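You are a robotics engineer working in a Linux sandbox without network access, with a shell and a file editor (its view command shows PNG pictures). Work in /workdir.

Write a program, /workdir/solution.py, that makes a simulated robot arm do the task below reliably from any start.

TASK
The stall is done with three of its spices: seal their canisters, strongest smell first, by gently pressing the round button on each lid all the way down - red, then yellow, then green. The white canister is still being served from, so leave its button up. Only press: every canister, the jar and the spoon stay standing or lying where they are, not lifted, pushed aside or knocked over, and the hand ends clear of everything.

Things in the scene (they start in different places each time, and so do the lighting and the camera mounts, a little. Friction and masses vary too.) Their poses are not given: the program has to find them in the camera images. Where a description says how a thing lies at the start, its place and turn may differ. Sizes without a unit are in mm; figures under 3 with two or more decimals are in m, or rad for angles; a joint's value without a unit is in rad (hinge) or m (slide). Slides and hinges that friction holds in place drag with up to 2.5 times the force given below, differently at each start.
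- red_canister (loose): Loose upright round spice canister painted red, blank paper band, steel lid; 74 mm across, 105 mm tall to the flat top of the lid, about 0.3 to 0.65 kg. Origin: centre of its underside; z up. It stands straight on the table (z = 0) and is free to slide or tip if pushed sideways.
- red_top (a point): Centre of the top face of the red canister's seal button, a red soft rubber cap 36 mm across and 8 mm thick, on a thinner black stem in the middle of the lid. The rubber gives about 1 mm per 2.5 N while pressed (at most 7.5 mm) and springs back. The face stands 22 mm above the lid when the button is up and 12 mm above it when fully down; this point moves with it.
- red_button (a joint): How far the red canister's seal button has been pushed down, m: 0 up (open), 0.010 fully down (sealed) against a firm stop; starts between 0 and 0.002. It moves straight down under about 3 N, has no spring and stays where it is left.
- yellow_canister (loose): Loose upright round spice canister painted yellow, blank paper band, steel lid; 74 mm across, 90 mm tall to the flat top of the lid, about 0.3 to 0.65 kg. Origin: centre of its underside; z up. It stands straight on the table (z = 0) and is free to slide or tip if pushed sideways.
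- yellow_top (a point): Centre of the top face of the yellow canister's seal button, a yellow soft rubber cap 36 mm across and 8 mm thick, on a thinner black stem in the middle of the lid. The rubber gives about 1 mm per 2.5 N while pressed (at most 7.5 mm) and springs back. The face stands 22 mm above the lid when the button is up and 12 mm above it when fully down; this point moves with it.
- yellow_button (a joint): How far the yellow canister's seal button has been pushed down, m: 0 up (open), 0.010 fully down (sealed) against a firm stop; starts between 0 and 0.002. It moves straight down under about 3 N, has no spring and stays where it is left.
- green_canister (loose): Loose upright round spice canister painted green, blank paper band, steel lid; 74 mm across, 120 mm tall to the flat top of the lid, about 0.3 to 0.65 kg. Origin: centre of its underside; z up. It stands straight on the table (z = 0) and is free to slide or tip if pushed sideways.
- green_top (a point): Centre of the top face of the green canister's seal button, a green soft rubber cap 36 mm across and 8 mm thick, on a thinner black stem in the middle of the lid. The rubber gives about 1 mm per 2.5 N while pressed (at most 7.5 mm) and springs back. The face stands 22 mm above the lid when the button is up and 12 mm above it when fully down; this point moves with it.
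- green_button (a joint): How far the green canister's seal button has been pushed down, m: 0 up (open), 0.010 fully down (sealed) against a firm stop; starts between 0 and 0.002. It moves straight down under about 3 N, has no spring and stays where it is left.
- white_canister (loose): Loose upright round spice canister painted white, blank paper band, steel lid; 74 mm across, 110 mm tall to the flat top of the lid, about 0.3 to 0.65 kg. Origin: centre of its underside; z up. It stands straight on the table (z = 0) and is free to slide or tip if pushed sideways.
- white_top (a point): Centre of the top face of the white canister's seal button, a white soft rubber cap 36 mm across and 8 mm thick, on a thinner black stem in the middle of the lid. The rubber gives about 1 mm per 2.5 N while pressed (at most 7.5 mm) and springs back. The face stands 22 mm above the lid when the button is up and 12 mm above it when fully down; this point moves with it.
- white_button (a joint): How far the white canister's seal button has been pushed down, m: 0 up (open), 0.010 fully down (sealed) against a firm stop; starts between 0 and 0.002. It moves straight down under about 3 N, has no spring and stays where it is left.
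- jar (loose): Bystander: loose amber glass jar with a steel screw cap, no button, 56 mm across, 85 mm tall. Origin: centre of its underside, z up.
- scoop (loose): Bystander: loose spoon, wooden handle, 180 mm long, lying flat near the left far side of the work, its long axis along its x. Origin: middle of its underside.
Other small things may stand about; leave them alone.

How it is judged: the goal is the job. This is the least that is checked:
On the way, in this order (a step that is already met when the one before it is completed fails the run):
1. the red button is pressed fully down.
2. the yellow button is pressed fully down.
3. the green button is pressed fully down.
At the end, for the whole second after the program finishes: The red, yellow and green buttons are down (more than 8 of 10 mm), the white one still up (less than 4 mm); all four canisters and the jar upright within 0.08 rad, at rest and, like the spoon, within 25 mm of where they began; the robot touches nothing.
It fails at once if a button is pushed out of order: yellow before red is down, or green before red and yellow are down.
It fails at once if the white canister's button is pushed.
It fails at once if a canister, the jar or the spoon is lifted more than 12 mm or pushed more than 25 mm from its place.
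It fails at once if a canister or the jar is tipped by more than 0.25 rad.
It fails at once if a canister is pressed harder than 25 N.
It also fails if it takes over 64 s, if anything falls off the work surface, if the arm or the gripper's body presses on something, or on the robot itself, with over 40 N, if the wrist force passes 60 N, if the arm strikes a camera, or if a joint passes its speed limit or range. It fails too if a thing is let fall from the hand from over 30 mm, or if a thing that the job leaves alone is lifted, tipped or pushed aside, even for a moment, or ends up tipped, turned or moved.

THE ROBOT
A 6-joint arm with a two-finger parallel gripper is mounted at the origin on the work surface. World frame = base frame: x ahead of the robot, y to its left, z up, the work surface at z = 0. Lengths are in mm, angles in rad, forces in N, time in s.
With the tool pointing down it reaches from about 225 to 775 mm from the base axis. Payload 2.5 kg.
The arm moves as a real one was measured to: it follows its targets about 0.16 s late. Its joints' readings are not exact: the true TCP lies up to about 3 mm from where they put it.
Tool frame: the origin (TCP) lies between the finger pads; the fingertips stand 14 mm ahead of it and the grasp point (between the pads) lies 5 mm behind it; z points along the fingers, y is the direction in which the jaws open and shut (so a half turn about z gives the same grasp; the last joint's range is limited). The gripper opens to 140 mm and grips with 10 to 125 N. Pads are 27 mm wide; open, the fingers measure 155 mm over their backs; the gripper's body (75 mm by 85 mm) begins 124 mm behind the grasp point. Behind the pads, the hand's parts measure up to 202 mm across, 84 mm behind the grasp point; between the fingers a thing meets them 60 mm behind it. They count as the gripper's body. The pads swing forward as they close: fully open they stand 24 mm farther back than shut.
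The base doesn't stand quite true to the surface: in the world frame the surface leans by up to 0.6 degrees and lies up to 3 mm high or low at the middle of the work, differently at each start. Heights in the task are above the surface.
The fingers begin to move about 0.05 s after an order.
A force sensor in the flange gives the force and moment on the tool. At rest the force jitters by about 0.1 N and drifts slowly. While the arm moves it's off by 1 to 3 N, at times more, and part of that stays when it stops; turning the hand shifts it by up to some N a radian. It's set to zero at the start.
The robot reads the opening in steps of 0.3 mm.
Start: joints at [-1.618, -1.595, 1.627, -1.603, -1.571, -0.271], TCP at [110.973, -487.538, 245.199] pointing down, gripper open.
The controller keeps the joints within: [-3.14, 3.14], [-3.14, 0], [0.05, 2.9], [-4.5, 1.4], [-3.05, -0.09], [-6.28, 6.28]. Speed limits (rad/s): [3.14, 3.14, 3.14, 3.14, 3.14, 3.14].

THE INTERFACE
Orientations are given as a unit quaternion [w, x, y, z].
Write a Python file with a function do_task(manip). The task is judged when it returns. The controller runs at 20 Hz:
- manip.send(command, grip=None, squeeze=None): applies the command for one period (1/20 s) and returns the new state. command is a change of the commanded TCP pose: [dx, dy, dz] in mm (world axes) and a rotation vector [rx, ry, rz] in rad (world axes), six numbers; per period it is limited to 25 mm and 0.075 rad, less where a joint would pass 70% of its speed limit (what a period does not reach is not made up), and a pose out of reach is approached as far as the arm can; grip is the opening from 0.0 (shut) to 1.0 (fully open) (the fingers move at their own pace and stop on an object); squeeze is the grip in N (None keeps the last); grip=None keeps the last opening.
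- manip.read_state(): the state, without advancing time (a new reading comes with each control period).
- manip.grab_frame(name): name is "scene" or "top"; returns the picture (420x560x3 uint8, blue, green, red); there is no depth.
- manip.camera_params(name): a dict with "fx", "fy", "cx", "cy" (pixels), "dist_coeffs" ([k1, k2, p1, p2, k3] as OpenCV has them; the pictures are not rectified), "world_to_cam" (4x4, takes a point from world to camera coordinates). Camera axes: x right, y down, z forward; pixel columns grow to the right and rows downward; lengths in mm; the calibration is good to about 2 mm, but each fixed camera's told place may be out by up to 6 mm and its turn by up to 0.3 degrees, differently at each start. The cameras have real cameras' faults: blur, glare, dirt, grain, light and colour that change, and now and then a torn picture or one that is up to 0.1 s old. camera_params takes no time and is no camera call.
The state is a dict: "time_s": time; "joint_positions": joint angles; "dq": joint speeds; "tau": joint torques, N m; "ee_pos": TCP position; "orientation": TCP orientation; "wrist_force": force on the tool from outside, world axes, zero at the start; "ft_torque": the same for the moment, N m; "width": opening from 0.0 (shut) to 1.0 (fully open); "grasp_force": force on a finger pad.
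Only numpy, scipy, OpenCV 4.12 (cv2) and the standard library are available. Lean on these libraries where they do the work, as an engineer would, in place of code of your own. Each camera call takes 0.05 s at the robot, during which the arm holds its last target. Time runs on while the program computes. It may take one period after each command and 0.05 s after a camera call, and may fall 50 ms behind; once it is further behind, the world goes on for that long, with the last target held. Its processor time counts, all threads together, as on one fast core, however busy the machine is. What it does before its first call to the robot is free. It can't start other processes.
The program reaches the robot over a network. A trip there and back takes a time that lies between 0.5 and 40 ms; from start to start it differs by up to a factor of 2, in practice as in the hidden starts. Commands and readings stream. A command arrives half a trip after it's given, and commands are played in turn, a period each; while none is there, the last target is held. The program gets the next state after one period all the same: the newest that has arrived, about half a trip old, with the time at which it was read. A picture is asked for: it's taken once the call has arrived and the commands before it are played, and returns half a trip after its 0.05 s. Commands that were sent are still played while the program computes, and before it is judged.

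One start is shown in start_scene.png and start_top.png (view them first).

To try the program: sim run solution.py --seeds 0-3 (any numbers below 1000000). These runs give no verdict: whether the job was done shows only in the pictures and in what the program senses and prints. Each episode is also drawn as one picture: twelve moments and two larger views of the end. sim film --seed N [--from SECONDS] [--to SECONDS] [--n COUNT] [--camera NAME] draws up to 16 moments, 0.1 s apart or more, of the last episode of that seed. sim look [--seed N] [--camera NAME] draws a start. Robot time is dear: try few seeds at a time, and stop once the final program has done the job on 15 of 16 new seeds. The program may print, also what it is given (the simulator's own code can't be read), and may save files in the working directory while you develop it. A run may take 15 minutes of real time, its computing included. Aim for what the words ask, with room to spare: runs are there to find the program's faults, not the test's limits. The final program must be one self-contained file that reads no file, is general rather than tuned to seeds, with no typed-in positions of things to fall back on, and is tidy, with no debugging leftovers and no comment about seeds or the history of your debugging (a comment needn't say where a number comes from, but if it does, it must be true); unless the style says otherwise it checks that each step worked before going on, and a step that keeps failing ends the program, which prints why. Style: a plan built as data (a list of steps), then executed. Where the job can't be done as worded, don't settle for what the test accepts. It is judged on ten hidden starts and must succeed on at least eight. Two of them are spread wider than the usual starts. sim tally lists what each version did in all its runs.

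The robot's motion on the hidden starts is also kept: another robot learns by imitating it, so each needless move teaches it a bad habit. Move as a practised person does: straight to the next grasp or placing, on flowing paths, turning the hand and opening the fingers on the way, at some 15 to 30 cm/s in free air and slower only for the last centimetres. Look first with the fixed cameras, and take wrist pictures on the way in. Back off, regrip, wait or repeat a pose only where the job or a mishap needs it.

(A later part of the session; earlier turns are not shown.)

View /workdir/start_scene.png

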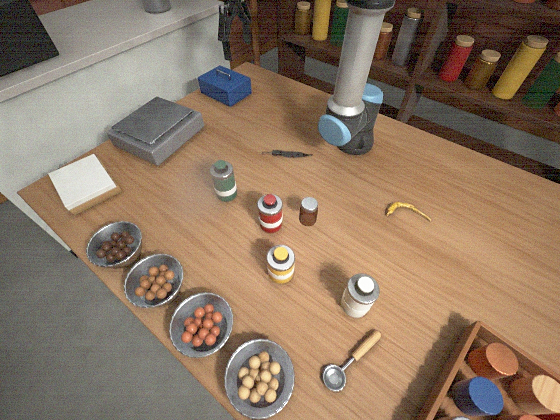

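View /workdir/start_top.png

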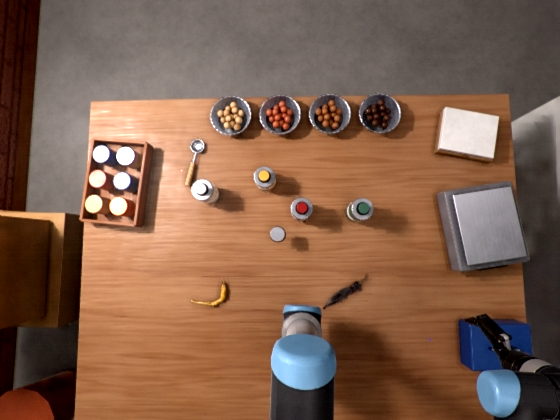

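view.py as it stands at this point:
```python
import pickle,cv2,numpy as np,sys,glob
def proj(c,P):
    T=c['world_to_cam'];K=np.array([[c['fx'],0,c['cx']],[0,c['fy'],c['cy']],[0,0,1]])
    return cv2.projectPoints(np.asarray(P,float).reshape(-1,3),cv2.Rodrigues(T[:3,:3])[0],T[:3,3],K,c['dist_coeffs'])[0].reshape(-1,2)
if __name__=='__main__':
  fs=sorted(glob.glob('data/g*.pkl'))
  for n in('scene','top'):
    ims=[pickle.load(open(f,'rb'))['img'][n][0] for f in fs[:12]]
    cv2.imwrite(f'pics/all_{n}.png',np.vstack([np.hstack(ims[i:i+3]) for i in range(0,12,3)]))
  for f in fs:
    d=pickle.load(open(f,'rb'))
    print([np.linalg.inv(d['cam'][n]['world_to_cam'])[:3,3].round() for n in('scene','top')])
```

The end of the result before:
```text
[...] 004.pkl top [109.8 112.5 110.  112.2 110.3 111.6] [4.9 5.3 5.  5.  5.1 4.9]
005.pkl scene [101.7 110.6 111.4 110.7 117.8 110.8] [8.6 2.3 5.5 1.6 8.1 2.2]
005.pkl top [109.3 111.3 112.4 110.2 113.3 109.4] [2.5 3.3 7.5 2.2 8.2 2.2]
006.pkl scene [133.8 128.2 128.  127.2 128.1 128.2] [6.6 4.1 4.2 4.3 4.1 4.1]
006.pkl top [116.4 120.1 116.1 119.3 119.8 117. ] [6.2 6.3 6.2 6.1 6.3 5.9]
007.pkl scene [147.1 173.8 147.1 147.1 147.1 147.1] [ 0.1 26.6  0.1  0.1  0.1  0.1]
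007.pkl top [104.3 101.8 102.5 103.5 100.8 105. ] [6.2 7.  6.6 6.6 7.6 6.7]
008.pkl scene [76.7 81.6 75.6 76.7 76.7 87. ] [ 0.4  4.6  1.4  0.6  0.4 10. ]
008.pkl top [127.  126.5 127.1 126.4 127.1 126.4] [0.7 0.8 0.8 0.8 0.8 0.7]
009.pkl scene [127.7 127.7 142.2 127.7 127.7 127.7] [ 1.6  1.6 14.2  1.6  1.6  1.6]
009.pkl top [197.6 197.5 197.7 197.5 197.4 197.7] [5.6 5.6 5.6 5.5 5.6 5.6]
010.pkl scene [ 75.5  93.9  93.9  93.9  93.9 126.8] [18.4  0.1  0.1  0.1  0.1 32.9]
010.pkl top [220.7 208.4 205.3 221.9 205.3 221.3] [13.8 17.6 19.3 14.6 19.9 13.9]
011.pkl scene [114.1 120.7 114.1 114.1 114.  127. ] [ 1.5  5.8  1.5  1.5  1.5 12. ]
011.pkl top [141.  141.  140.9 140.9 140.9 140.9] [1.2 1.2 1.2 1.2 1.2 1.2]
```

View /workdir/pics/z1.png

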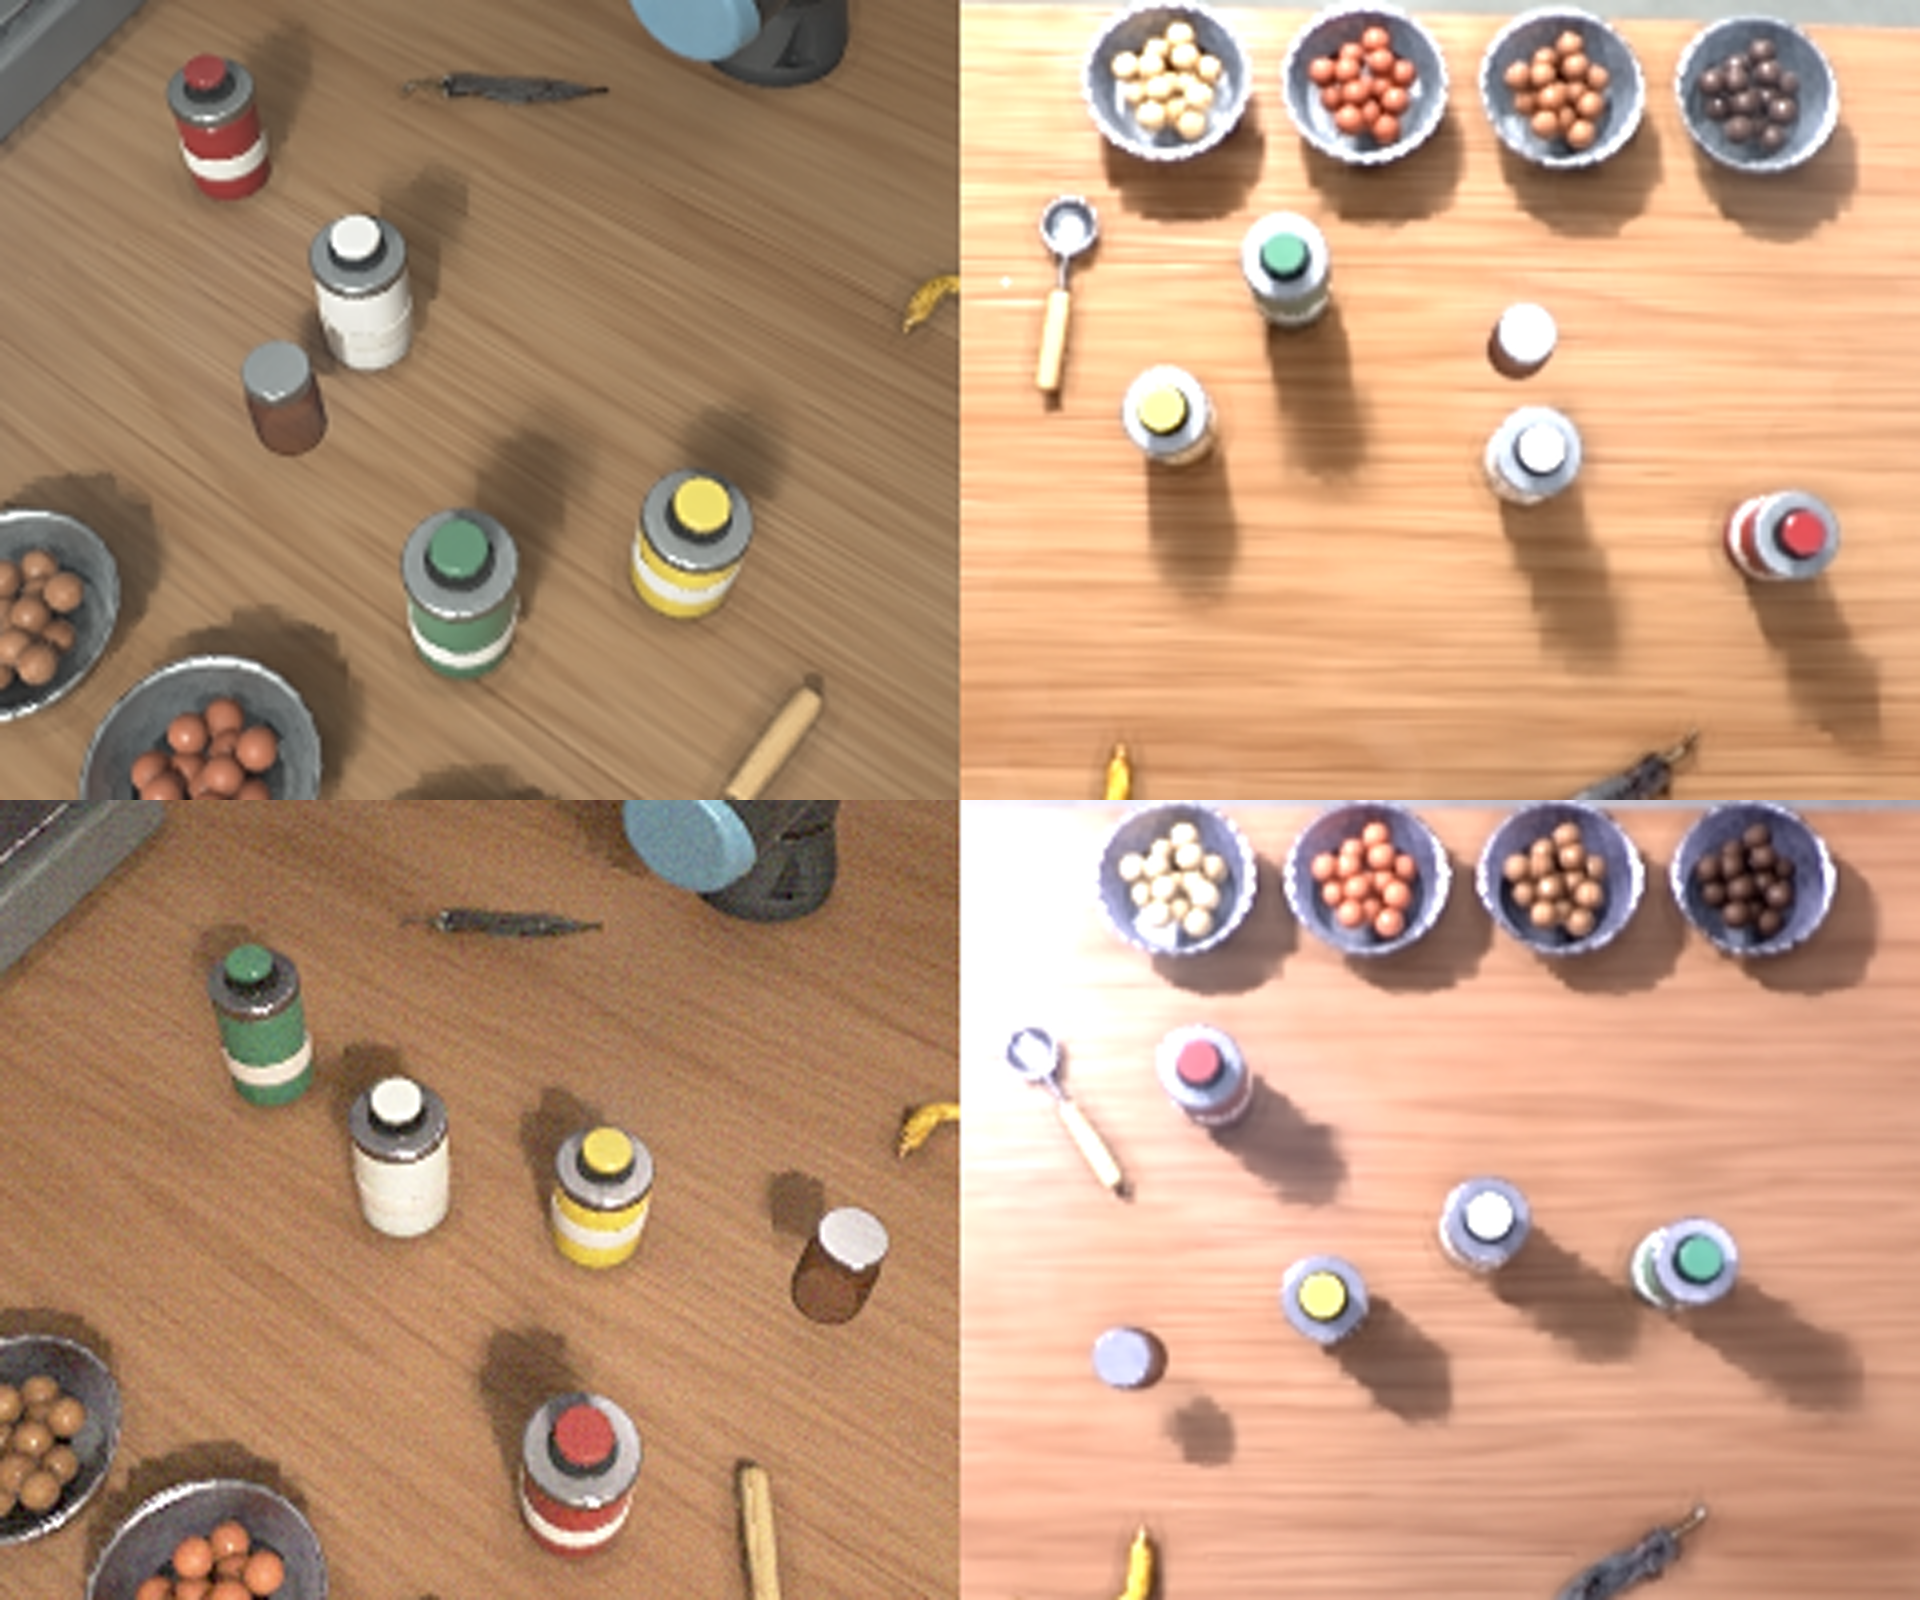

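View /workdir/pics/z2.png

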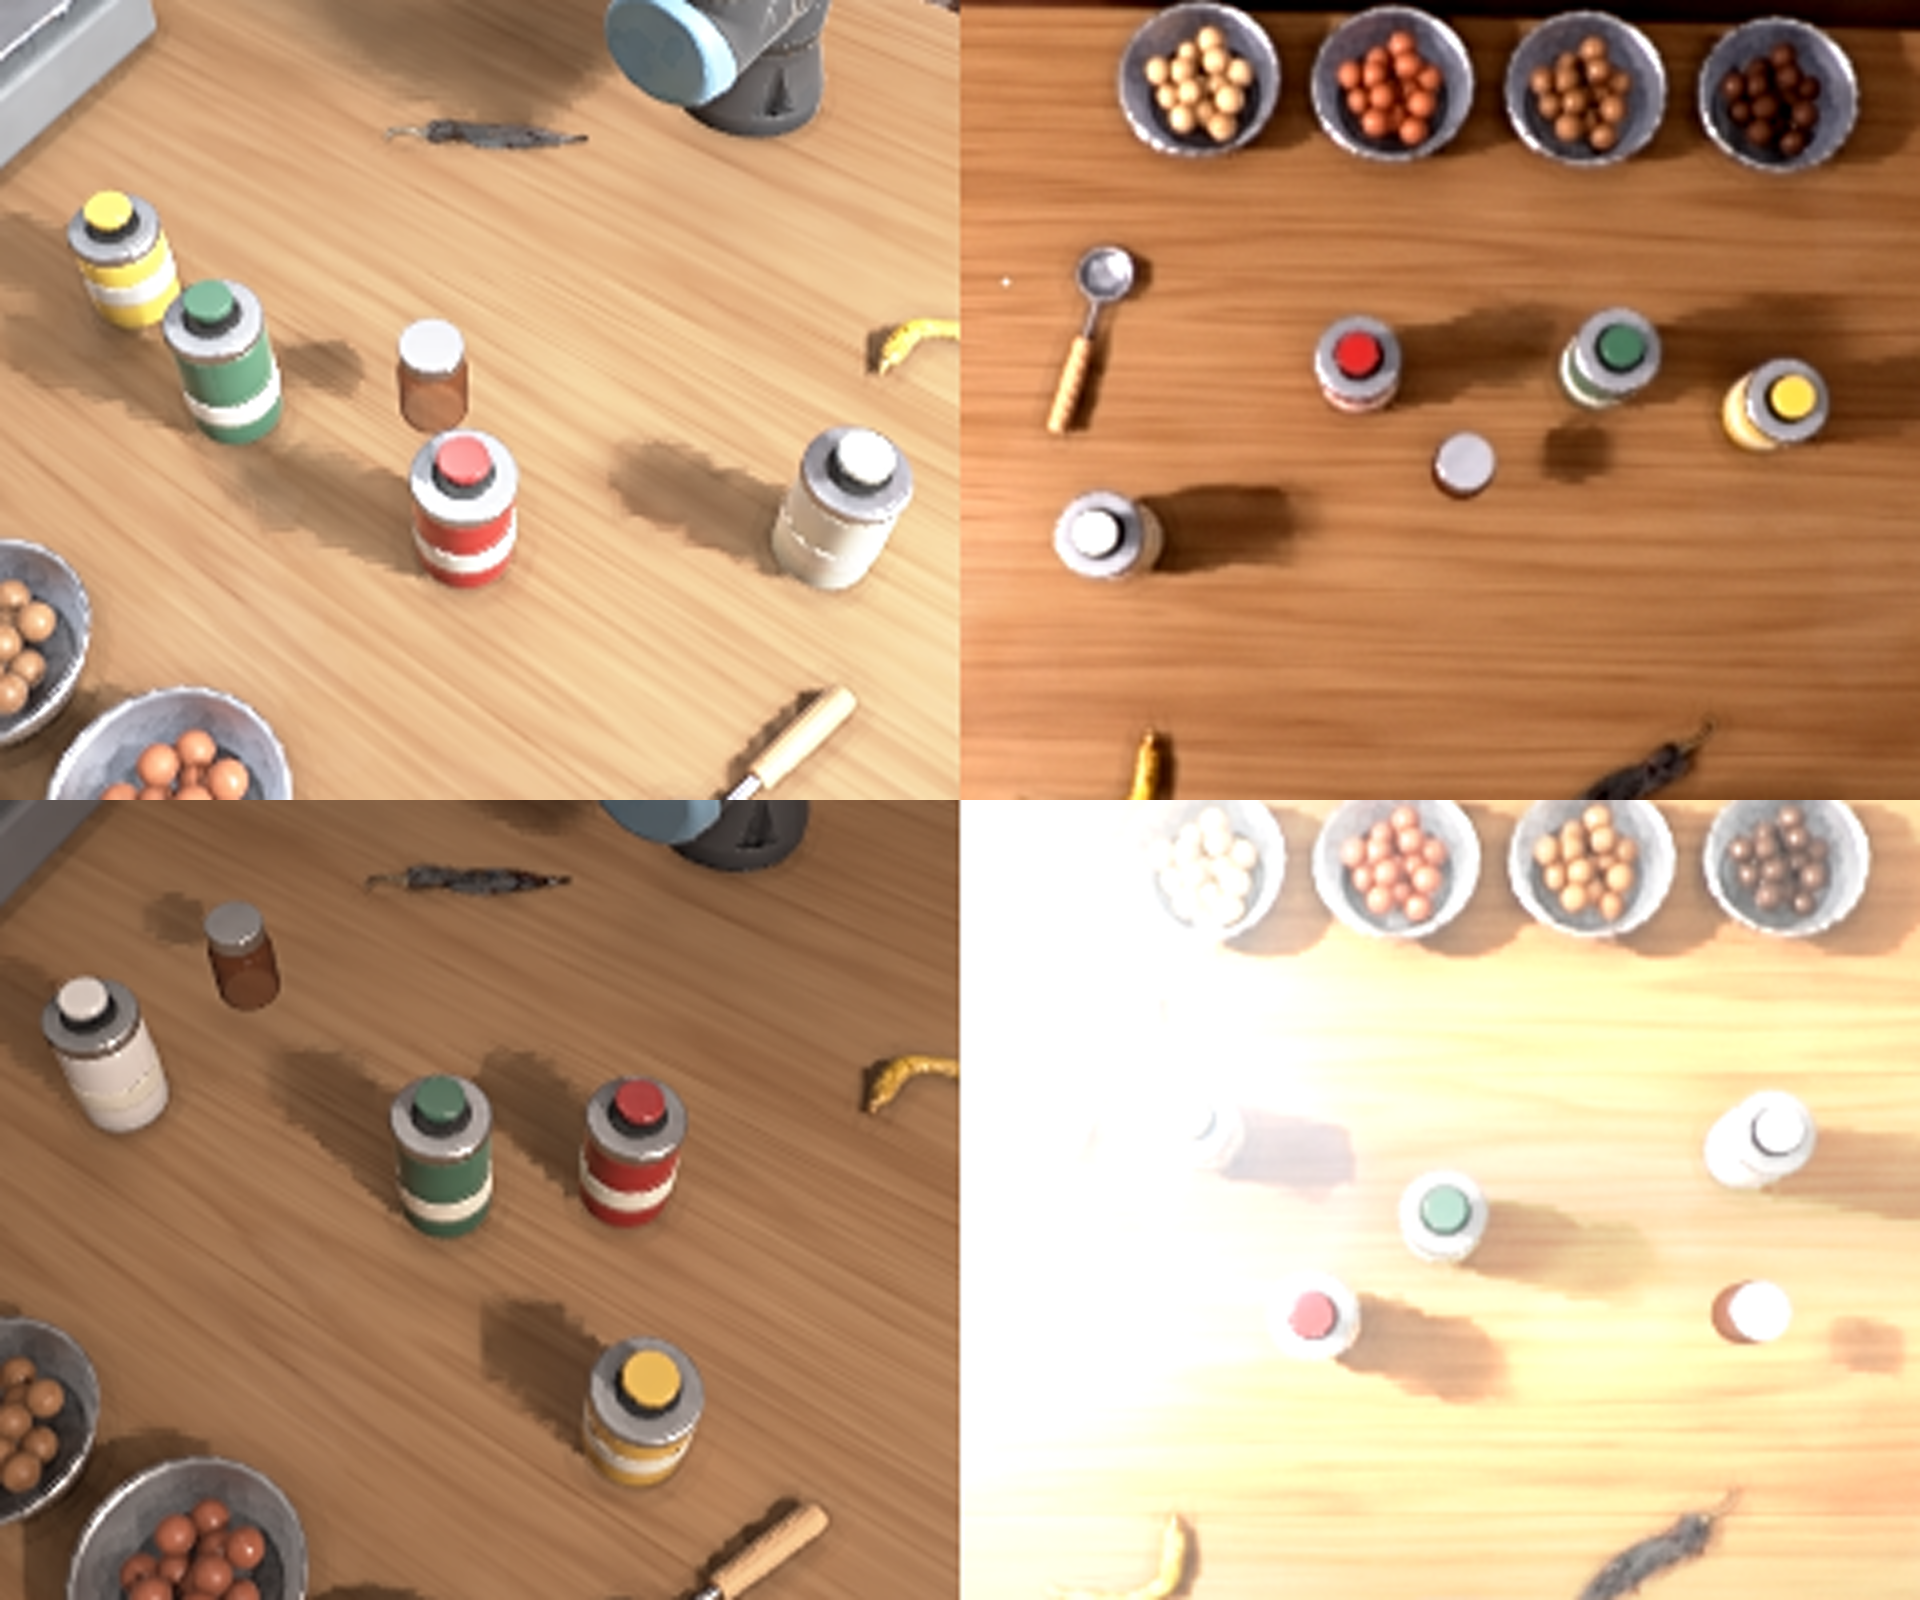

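```bash
cd /workdir; cat > per.py <<'E'
import cv2, numpy as np
from scipy import ndimage
HEIGHT={'red':105.,'yellow':90.,'green':120.,'white':110.}
PAINT={'red':(45,40,190),'yellow':(60,200,230),'green':(90,135,65),'white':(225,230,232)}
STEEL,BLACK,PAPER=(160,155,155),(45,45,45),(205,215,220)
PLANE=120.; RES=2.; ORG=np.array([120.,-620.]); SIZE=(340,600)
def rectify(img,cam):
    T=np.asarray(cam['world_to_cam'])
    K=np.array([[cam['fx'],0,cam['cx']],[0,cam['fy'],cam['cy']],[0,0,1]])
    Hm=np.column_stack([T[:3,0]*RES,T[:3,1]*RES,T[:3]@[*ORG,PLANE,1]])
    m=cv2.initUndistortRectifyMap(K,np.asarray(cam['dist_coeffs']),np.linalg.inv(Hm),np.eye(3),SIZE,cv2.CV_32FC1)
    return cv2.remap(img,*m,cv2.INTER_LINEAR,borderMode=cv2.BORDER_REPLICATE)
E
cat > v3.py <<'E'
from per import *
import pickle
rows=[]
for i in (0,10,7):
  d=pickle.load(open(f'data/g{i:03d}.pkl','rb'))
  rows+=[rectify(np.median(d['img'][n],0).astype('uint8'),d['cam'][n]) for n in('scene','top')]
cv2.imwrite('pics/r.png',np.hstack(rows))
E
python3 v3.py
```

View /workdir/pics/r.png

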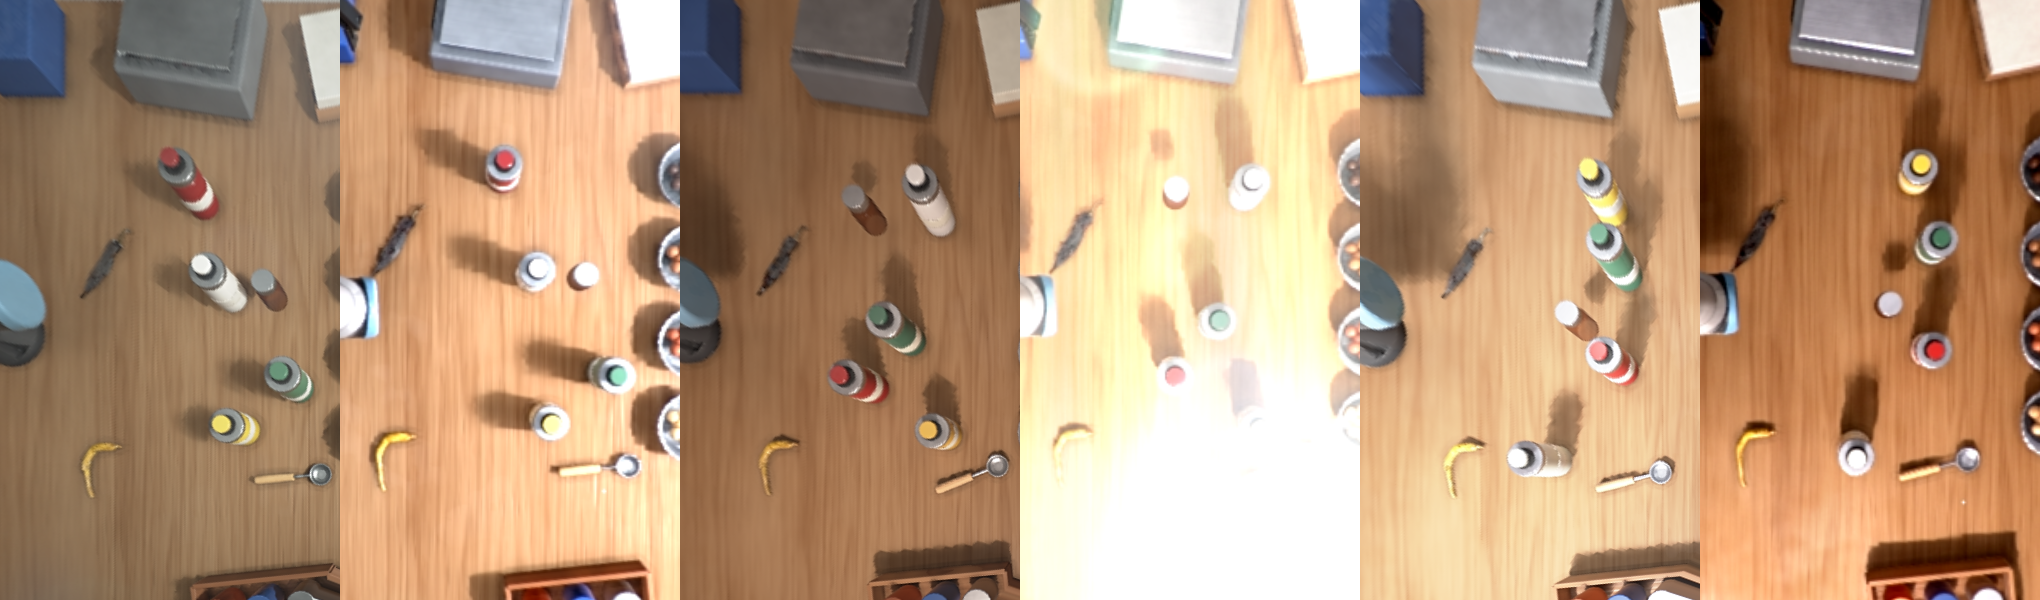

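```bash
cd /workdir; cat > fit.py <<'E'
from per import *
import pickle
from scipy.optimize import minimize
def labels(eye,xy,H,dims,org,shape,ss=4):
    cr,ch,lt,b0,b1,lr=dims
    segs=[(0,H-lt,37,1),(b0*H,b1*H,37,2),(b1*H,H-lt,37,1),(H-lt,H,lr,3),(H,H,lr,4),(H,H+ch,cr,5),(H+13,H+21,18,6),(H+21,H+21,18,7)]
    L=np.zeros((shape[0]*ss,shape[1]*ss),np.uint8)
    a=np.linspace(0,2*np.pi,40,endpoint=False);c=np.c_[np.cos(a),np.sin(a)]
    for z0,z1,r,l in segs:
        p=np.vstack([eye[:2]+(xy+r*c-eye[:2])*(eye[2]-PLANE)/(eye[2]-z) for z in(z0,z1)])
        p=(((p-ORG)/RES-org+.5)*ss-.5)*16
        cv2.fillConvexPoly(L,cv2.convexHull(p.round().astype(np.int32)),l,8,4)
    return np.stack([cv2.GaussianBlur(cv2.resize((L==k).astype('f4'),shape[::-1],interpolation=cv2.INTER_AREA),(0,0),.8) for k in range(8)],-1)
S=[(0,'scene','red',(169,156)),(0,'scene','green',(279,370)),(0,'scene','yellow',(220,425)),(10,'scene','red',(160,374)),(10,'scene','green',(197,316)),(7,'scene','red',(239,350)),(7,'top','red',(235,350)),(7,'top','green',(241,238)),(0,'top','red',(165,159))]
out=[]
for i,n,col,px in S:
    d=pickle.load(open(f'data/g{i:03d}.pkl','rb'));R=rectify(np.median(d['img'][n],0).astype('uint8'),d['cam'][n]).astype('f4')
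    eye=np.linalg.inv(d['cam'][n]['world_to_cam'])[:3,3]
    org=np.array(px)-30;P=R[org[1]:org[1]+100,org[0]:org[0]+100]
    if P.shape[1]<100: P=cv2.copyMakeBorder(P,0,0,0,100-P.shape[1],cv2.BORDER_REPLICATE)
    def f(v,show=False):
        A=labels(eye,v[:2],HEIGHT[col],[v[2],abs(v[3]),v[4],v[5]/100,v[6]/100,v[7]],org,(100,100)).reshape(-1,8)
        c=np.linalg.lstsq(A,P.reshape(-1,3),rcond=None)[0]
        if show: print(c.round().astype(int).tolist()); return (A@c).reshape(100,100,3)
        return ((A@c-P.reshape(-1,3))**2).mean()
    p=ORG+np.array(px)*RES; p=eye[:2]+(p-eye[:2])*(eye[2]-HEIGHT[col]-21)/(eye[2]-PLANE)
    v=np.r_[p,22,3,8,25,52,37]
    r=minimize(f,v,method='Nelder-Mead',options=dict(initial_simplex=np.vstack([v,v+np.eye(8)*3]),maxfev=500))
    print(i,n,col,r.x.round(1),round(r.fun)); out.append(np.vstack([P,f(r.x,True)]))
cv2.imwrite('pics/fit.png',cv2.resize(np.hstack(out).clip(0,255).astype('uint8'),None,fx=2.2,fy=2.2))
E
python3 fit.py
```

View /workdir/pics/fit.png

```text
0 scene red [ 459.3 -305.1   21.5    6.7    6.    30.    52.8   37.3] 254
[[89, 117, 144], [61, 68, 133], [198, 210, 215], [117, 126, 118], [115, 119, 118], [57, 58, 56], [71, 71, 127], [74, 78, 149]]
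0 scene green [682.2 126.3  21.4  16.1   5.6  27.5  47.5  33.6] 732
[[87, 118, 148], [97, 120, 106], [224, 235, 240], [265, 249, 265], [148, 149, 143], [58, 58, 59], [110, 133, 101], [121, 147, 107]]
0 scene yellow [554.5 224.9  20.5   2.1   8.2  29.4  67.6  33.1] 295
[[94, 127, 159], [81, 153, 175], [190, 221, 230], [221, 186, 170], [141, 139, 134], [44, 48, 49], [121, 213, 234], [111, 218, 233]]
10 scene red [437.4 128.5  22.8   7.6   8.4  29.   53.8  34.2] 373
[[77, 111, 154], [43, 55, 126], [153, 176, 199], [169, 179, 175], [129, 133, 142], [47, 49, 57], [56, 59, 148], [68, 72, 163]]
10 scene green [525.9  17.7  21.    9.2   4.2  28.4  49.7  33.8] 539
[[69, 97, 136], [66, 87, 84], [163, 186, 208], [210, 211, 248], [148, 153, 164], [47, 50, 56], [59, 69, 60], [95, 114, 93]]
7 scene red [597.1  81.4  21.1   3.4   5.8  29.7  55.9  35.7] 825
[[132, 175, 219], [80, 96, 189], [214, 223, 229], [253, 257, 219], [243, 239, 237], [100, 99, 98], [76, 78, 177], [165, 166, 251]]
7 top red [591.   79.9  22.5   4.    6.9  26.1  53.7  34.8] 535
[[74, 123, 190], [106, 110, 145], [134, 167, 234], [356, 351, 386], [162, 157, 168], [46, 42, 77], [-30, -20, 81], [51, 52, 215]]
7 top green [ 599.6 -142.8   22.2    5.3    8.3   26.2   54.1   33.9] 606
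[[56, 99, 158], [101, 117, 126], [207, 228, 242], [382, 364, 369], [163, 158, 166], [46, 47, 44], [61, 81, 59], [92, 116, 77]]
0 top red [ 447.1 -301.7   21.9    4.3    9.2   27.5   54.8   39.3] 673
[[143, 188, 243], [86, 97, 156], [214, 220, 229], [76, 72, 144], [185, 181, 186], [82, 71, 83], [65, 63, 116], [101, 92, 211]]
```

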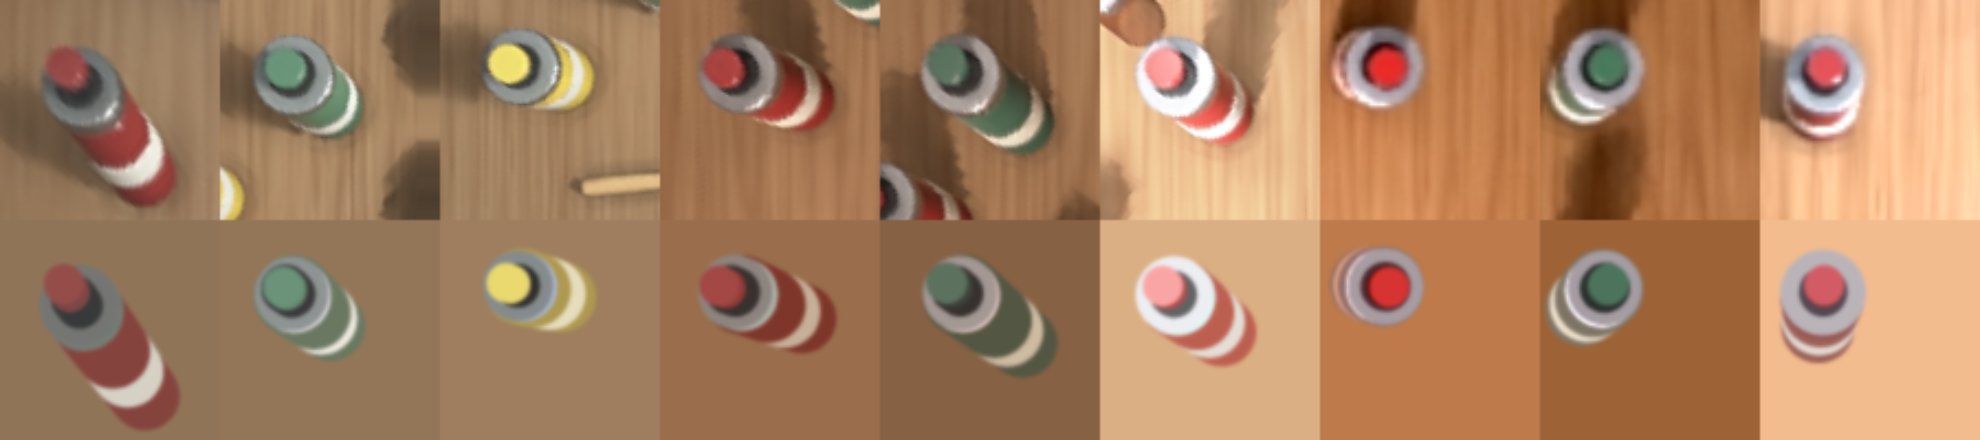

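```bash
cd /workdir; cat > vis.py <<'E'
import cv2
import numpy as np
from scipy import ndimage

LID_HEIGHT = {"red": 105.0, "yellow": 90.0, "green": 120.0, "white": 110.0}
BODY_RADIUS, CAP_RADIUS, CAP_THICKNESS = 37.0, 18.0, 8.0
FACE_UP, FACE_DOWN = 21.0, 12.0
COLLAR_RADIUS, COLLAR_HEIGHT, LID_THICKNESS, BAND = 21.5, 4.0, 10.0, (30.0, 58.0)
PAINT = {"red": (55, 50, 190), "yellow": (75, 200, 225), "green": (95, 135, 75), "white": (220, 225, 228)}
STEEL, BLACK, PAPER = (155, 150, 150), (50, 50, 50), (200, 212, 220)

MAP_Z, MAP_STEP = 125.0, 2.0
MAP_ORIGIN, MAP_SIZE = np.array([120.0, -620.0]), (380, 620)
REACH = (225.0, 775.0)
OPPONENT = np.array([[1/3, 1/3, 1/3], [0, -1, 1], [-1, .5, .5]], np.float32)

class View:
    def __init__(self, picture, camera):
        pose = np.asarray(camera["world_to_cam"], float)
        self.eye = np.linalg.inv(pose)[:3, 3]
        lens = np.array([[camera["fx"], 0, camera["cx"]], [0, camera["fy"], camera["cy"]], [0, 0, 1]])
        map_to_cam = np.column_stack([pose[:3, :2] * MAP_STEP, pose[:3] @ [*MAP_ORIGIN, MAP_Z, 1]])
        grid = cv2.initUndistortRectifyMap(lens, np.asarray(camera["dist_coeffs"], float),
                                           np.linalg.inv(map_to_cam), np.eye(3), MAP_SIZE, cv2.CV_32FC1)
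        self.bgr = cv2.remap(picture.astype(np.float32), *grid, cv2.INTER_LINEAR, borderMode=cv2.BORDER_REPLICATE)
        self.map = cv2.transform(self.bgr, OPPONENT)

    def to_map(self, xy, z):
        shrink = (self.eye[2] - MAP_Z) / (self.eye[2] - z)
        return (self.eye[:2] + (xy - self.eye[:2]) * shrink - MAP_ORIGIN) / MAP_STEP

    def to_world(self, pixel, z):
        grow = (self.eye[2] - z) / (self.eye[2] - MAP_Z)
        return self.eye[:2] + (MAP_ORIGIN + pixel * MAP_STEP - self.eye[:2]) * grow

    def candidates(self, colour, count=6):
        b, g, r = cv2.split(cv2.GaussianBlur(self.bgr, (0, 0), 1.5))
        tint = {"red": r - g - abs(g - b), "yellow": np.minimum(r, g) - b - abs(r - g) / 2, "green": g - np.maximum(r, b), 'white':np.minimum(np.minimum(r,g),b)}[colour]
        rad = np.hypot(*np.mgrid[-16:17, -16:17]) * MAP_STEP
        disc, ring = rad < CAP_RADIUS - 3, (rad > CAP_RADIUS + 3) & (rad < BODY_RADIUS - 6)
        blob = cv2.filter2D(tint, -1, disc / disc.sum() - ring / ring.sum())
        rows, cols = np.nonzero(blob == cv2.dilate(blob, np.ones((13, 13), np.uint8)))
        order = np.argsort(-blob[rows, cols])
        xy = self.to_world(np.column_stack([cols, rows])[order], LID_HEIGHT[colour] + FACE_UP)
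        far = np.linalg.norm(xy, axis=1)
        return xy[(far > REACH[0]) & (far < REACH[1])][:count]

    def render(self, colour, xy):
        lid, paint = LID_HEIGHT[colour], PAINT[colour]
        face = lid + FACE_UP
        drums = [(0, BAND[0], BODY_RADIUS, paint), (*BAND, BODY_RADIUS, PAPER),
                 (BAND[1], lid - LID_THICKNESS, BODY_RADIUS, paint),
                 (lid - LID_THICKNESS, lid, BODY_RADIUS, STEEL),
                 (lid, lid + COLLAR_HEIGHT, COLLAR_RADIUS, BLACK),
                 (face - CAP_THICKNESS, face, CAP_RADIUS, paint)]
        angle = np.linspace(0, 2 * np.pi, 32, endpoint=False)
        circle = np.column_stack([np.cos(angle), np.sin(angle)])
        rims = [np.vstack([self.to_map(xy + radius * circle, z) for z in (z0, z1)]) for z0, z1, radius, _ in drums]
        corner = np.floor(np.vstack(rims).min(0)).astype(int)
        size = np.ceil(np.vstack(rims).max(0)).astype(int) - corner + 1
        fine = 3
        canvas = np.zeros((size[1] * fine, size[0] * fine, 4), np.uint8)
        for rim, drum in zip(rims, drums):
            points = np.round(((rim - corner + 0.5) * fine - 0.5) * 16).astype(np.int32)
            cv2.fillConvexPoly(canvas, cv2.convexHull(points), (*drum[3], 255), shift=4)
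        small = cv2.resize(canvas, tuple(size), interpolation=cv2.INTER_AREA).astype(np.float32)
        small = cv2.GaussianBlur(small, (0, 0), 0.9)
        cover = small[..., 3:] / 255
        model = cv2.transform(small[..., :3] / np.maximum(cover, 1e-3), OPPONENT)
        return model, (cover[..., 0] > 0.97).astype(np.uint8), corner

    def match(self, colour, xy, slack=6):
        model, mask, corner = self.render(colour, xy)
        h, w = mask.shape
        size = (w + 2 * slack, h + 2 * slack)
        centre = corner + (np.array([w, h]) - 1) / 2
        patch = self.map[np.ix_(np.arange(corner[1]-slack, corner[1]+h+slack).clip(0, MAP_SIZE[1]-1), np.arange(corner[0]-slack, corner[0]+w+slack).clip(0, MAP_SIZE[0]-1))]
        score = np.nan_to_num(cv2.matchTemplate(patch, model, cv2.TM_CCOEFF_NORMED, mask=mask), posinf=0, neginf=0)
        _, best, _, at = cv2.minMaxLoc(score)
        z = LID_HEIGHT[colour] + FACE_UP
        return best, self.to_world(self.to_map(xy, z) + np.array(at) - slack, z)
E
cat > t1.py <<'E'
from vis import *
import pickle,glob,time
cv2.setNumThreads(1)
for f in sorted(glob.glob('data/g*.pkl')):
    d=pickle.load(open(f,'rb')); t=time.process_time()
    V={n:View(np.median(d['img'][n][:3],0),d['cam'][n]) for n in d['cam']}
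    for c in('red','yellow','green'):
        s=f[-7:-4]+' %-6s'%c;P=[]
        for n,v in V.items():
            m=[(*v.match(c,p),k) for k,p in enumerate(v.candidates(c))]
            m.sort(key=lambda a:-a[0]); o=[a for a in m if np.linalg.norm(a[1]-m[0][1])>25]
            s+=' | %s %.2f k%d %s 2nd %.2f'%(n,m[0][0],m[0][2],m[0][1].round(),o[0][0]);P.append(m[0][1])
        print(s,'diff',(P[0]-P[1]).round())
    print(time.process_time()-t)
E
python3 t1.py
```

```text
000 red    | scene 0.87 k0 [ 461. -305.] 2nd 0.26 | top 0.80 k0 [ 448. -302.] 2nd 0.19 diff [13. -3.]
000 yellow | scene 0.91 k0 [555. 226.] 2nd 0.23 | top 0.54 k0 [544. 230.] 2nd 0.36 diff [11. -4.]
000 green  | scene 0.79 k2 [682. 125.] 2nd 0.26 | top 0.47 k5 [672. 131.] 2nd 0.20 diff [10. -6.]
1.186483044
001 red    | scene 0.84 k0 [543. -91.] 2nd 0.20 | top 0.87 k0 [546. -90.] 2nd 0.24 diff [-3. -2.]
001 yellow | scene 0.71 k0 [552. 206.] 2nd 0.28 | top 0.69 k0 [558. 210.] 2nd 0.26 diff [-6. -4.]
001 green  | scene 0.77 k1 [ 491. -301.] 2nd 0.24 | top 0.80 k4 [ 492. -299.] 2nd 0.23 diff [-2. -2.]
1.155284874
002 red    | scene 0.85 k0 [666. 200.] 2nd 0.19 | top 0.60 k0 [666. 202.] 2nd 0.20 diff [ 1. -2.]
002 yellow | scene 0.86 k0 [466.  93.] 2nd 0.25 | top 0.78 k0 [465.  95.] 2nd 0.41 diff [ 1. -1.]
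002 green  | scene 0.79 k0 [ 499. -223.] 2nd 0.20 | top 0.73 k0 [ 492. -220.] 2nd 0.32 diff [ 6. -2.]
1.332561182
003 red    | scene 0.80 k0 [515. 254.] 2nd 0.23 | top 0.72 k0 [512. 250.] 2nd 0.18 diff [3. 4.]
003 yellow | scene 0.87 k0 [ 430. -340.] 2nd 0.35 | top 0.84 k0 [ 424. -351.] 2nd 0.28 diff [ 6. 11.]
003 green  | scene 0.71 k1 [658.  74.] 2nd 0.29 | top 0.62 k0 [658.  69.] 2nd 0.19 diff [-0.  5.]
1.325980039
004 red    | scene 0.79 k0 [561.   6.] 2nd 0.29 | top 0.87 k0 [566.   2.] 2nd 0.18 diff [-5.  4.]
004 yellow | scene 0.85 k0 [ 657. -150.] 2nd 0.31 | top 0.80 k0 [ 664. -154.] 2nd 0.31 diff [-6.  4.]
004 green  | scene 0.68 k1 [488. 244.] 2nd 0.19 | top 0.56 k3 [496. 243.] 2nd 0.25 diff [-8.  1.]
1.414843565
005 red    | scene 0.87 k0 [563. -41.] 2nd 0.24 | top 0.86 k0 [566. -38.] 2nd 0.19 diff [-3. -4.]
005 yellow | scene 0.70 k0 [ 527. -178.] 2nd 0.29 | top 0.87 k0 [ 534. -170.] 2nd 0.40 diff [-6. -8.]
005 green  | scene 0.65 k1 [404. 234.] 2nd 0.27 | top 0.55 k1 [410. 235.] 2nd 0.25 diff [-6. -1.]
1.432947931000001
006 red    | scene 0.69 k0 [469. 148.] 2nd 0.29 | top 0.88 k0 [470. 152.] 2nd 0.23 diff [-1. -4.]
006 yellow | scene 0.61 k0 [583. 101.] 2nd 0.30 | top 0.76 k0 [582. 105.] 2nd 0.31 diff [ 0. -3.]
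006 green  | scene 0.67 k0 [ 682. -127.] 2nd 0.28 | top 0.81 k0 [ 682. -126.] 2nd 0.19 diff [ 0. -1.]
1.392052649
007 red    | scene 0.76 k0 [597.  82.] 2nd 0.12 | top 0.89 k0 [590.  80.] 2nd 0.10 diff [7. 2.]
007 yellow | scene 0.82 k0 [ 571. -295.] 2nd 0.23 | top 0.89 k0 [ 564. -296.] 2nd 0.26 diff [6. 1.]
007 green  | scene 0.75 k1 [ 606. -142.] 2nd 0.27 | top 0.76 k4 [ 599. -143.] 2nd 0.21 diff [7. 1.]
1.3607617860000012
008 red    | scene 0.87 k0 [ 523. -303.] 2nd 0.23 | top 0.86 k0 [ 526. -308.] 2nd 0.07 diff [-3.  5.]
008 yellow | scene 0.74 k0 [391. 184.] 2nd 0.37 | top 0.77 k0 [396. 178.] 2nd 0.31 diff [-5.  6.]
008 green  | scene 0.71 k1 [600. -45.] 2nd 0.26 | top 0.64 k4 [604. -49.] 2nd 0.23 diff [-5.  4.]
1.1675991240000005
009 red    | scene 0.93 k0 [ 419. -283.] 2nd 0.27 | top 0.82 k0 [ 424. -282.] 2nd 0.52 diff [-5. -1.]
009 yellow | scene 0.90 k0 [551. -64.] 2nd 0.28 | top 0.68 k0 [558. -63.] 2nd 0.27 diff [-7. -1.]
009 green  | scene 0.72 k1 [447. 259.] 2nd 0.25 | top 0.57 k4 [455. 263.] 2nd 0.13 diff [-8. -3.]
1.297692155
010 red    | scene 0.84 k0 [439. 128.] 2nd 0.21 | top 0.91 k0 [430. 132.] 2nd 0.31 diff [ 9. -4.]
010 yellow | scene 0.80 k0 [610. 236.] 2nd 0.32 | top 0.25 k4 [ 157. -624.] 2nd 0.23 diff [453. 861.]
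010 green  | scene 0.77 k1 [525.  17.] 2nd 0.28 | top 0.77 k1 [518.  20.] 2nd 0.24 diff [ 7. -3.]
1.2909014849999991
011 red    | scene 0.74 k0 [519. 398.] 2nd 0.15 | top 0.62 k0 [518. 396.] 2nd 0.23 diff [1. 2.]
011 yellow | scene 0.81 k0 [662. -25.] 2nd 0.34 | top 0.78 k0 [657. -27.] 2nd 0.30 diff [5. 2.]
011 green  | scene 0.76 k1 [ 454. -341.] 2nd 0.34 | top 0.75 k4 [ 451. -345.] 2nd 0.19 diff [3. 3.]
1.3254195619999987
```

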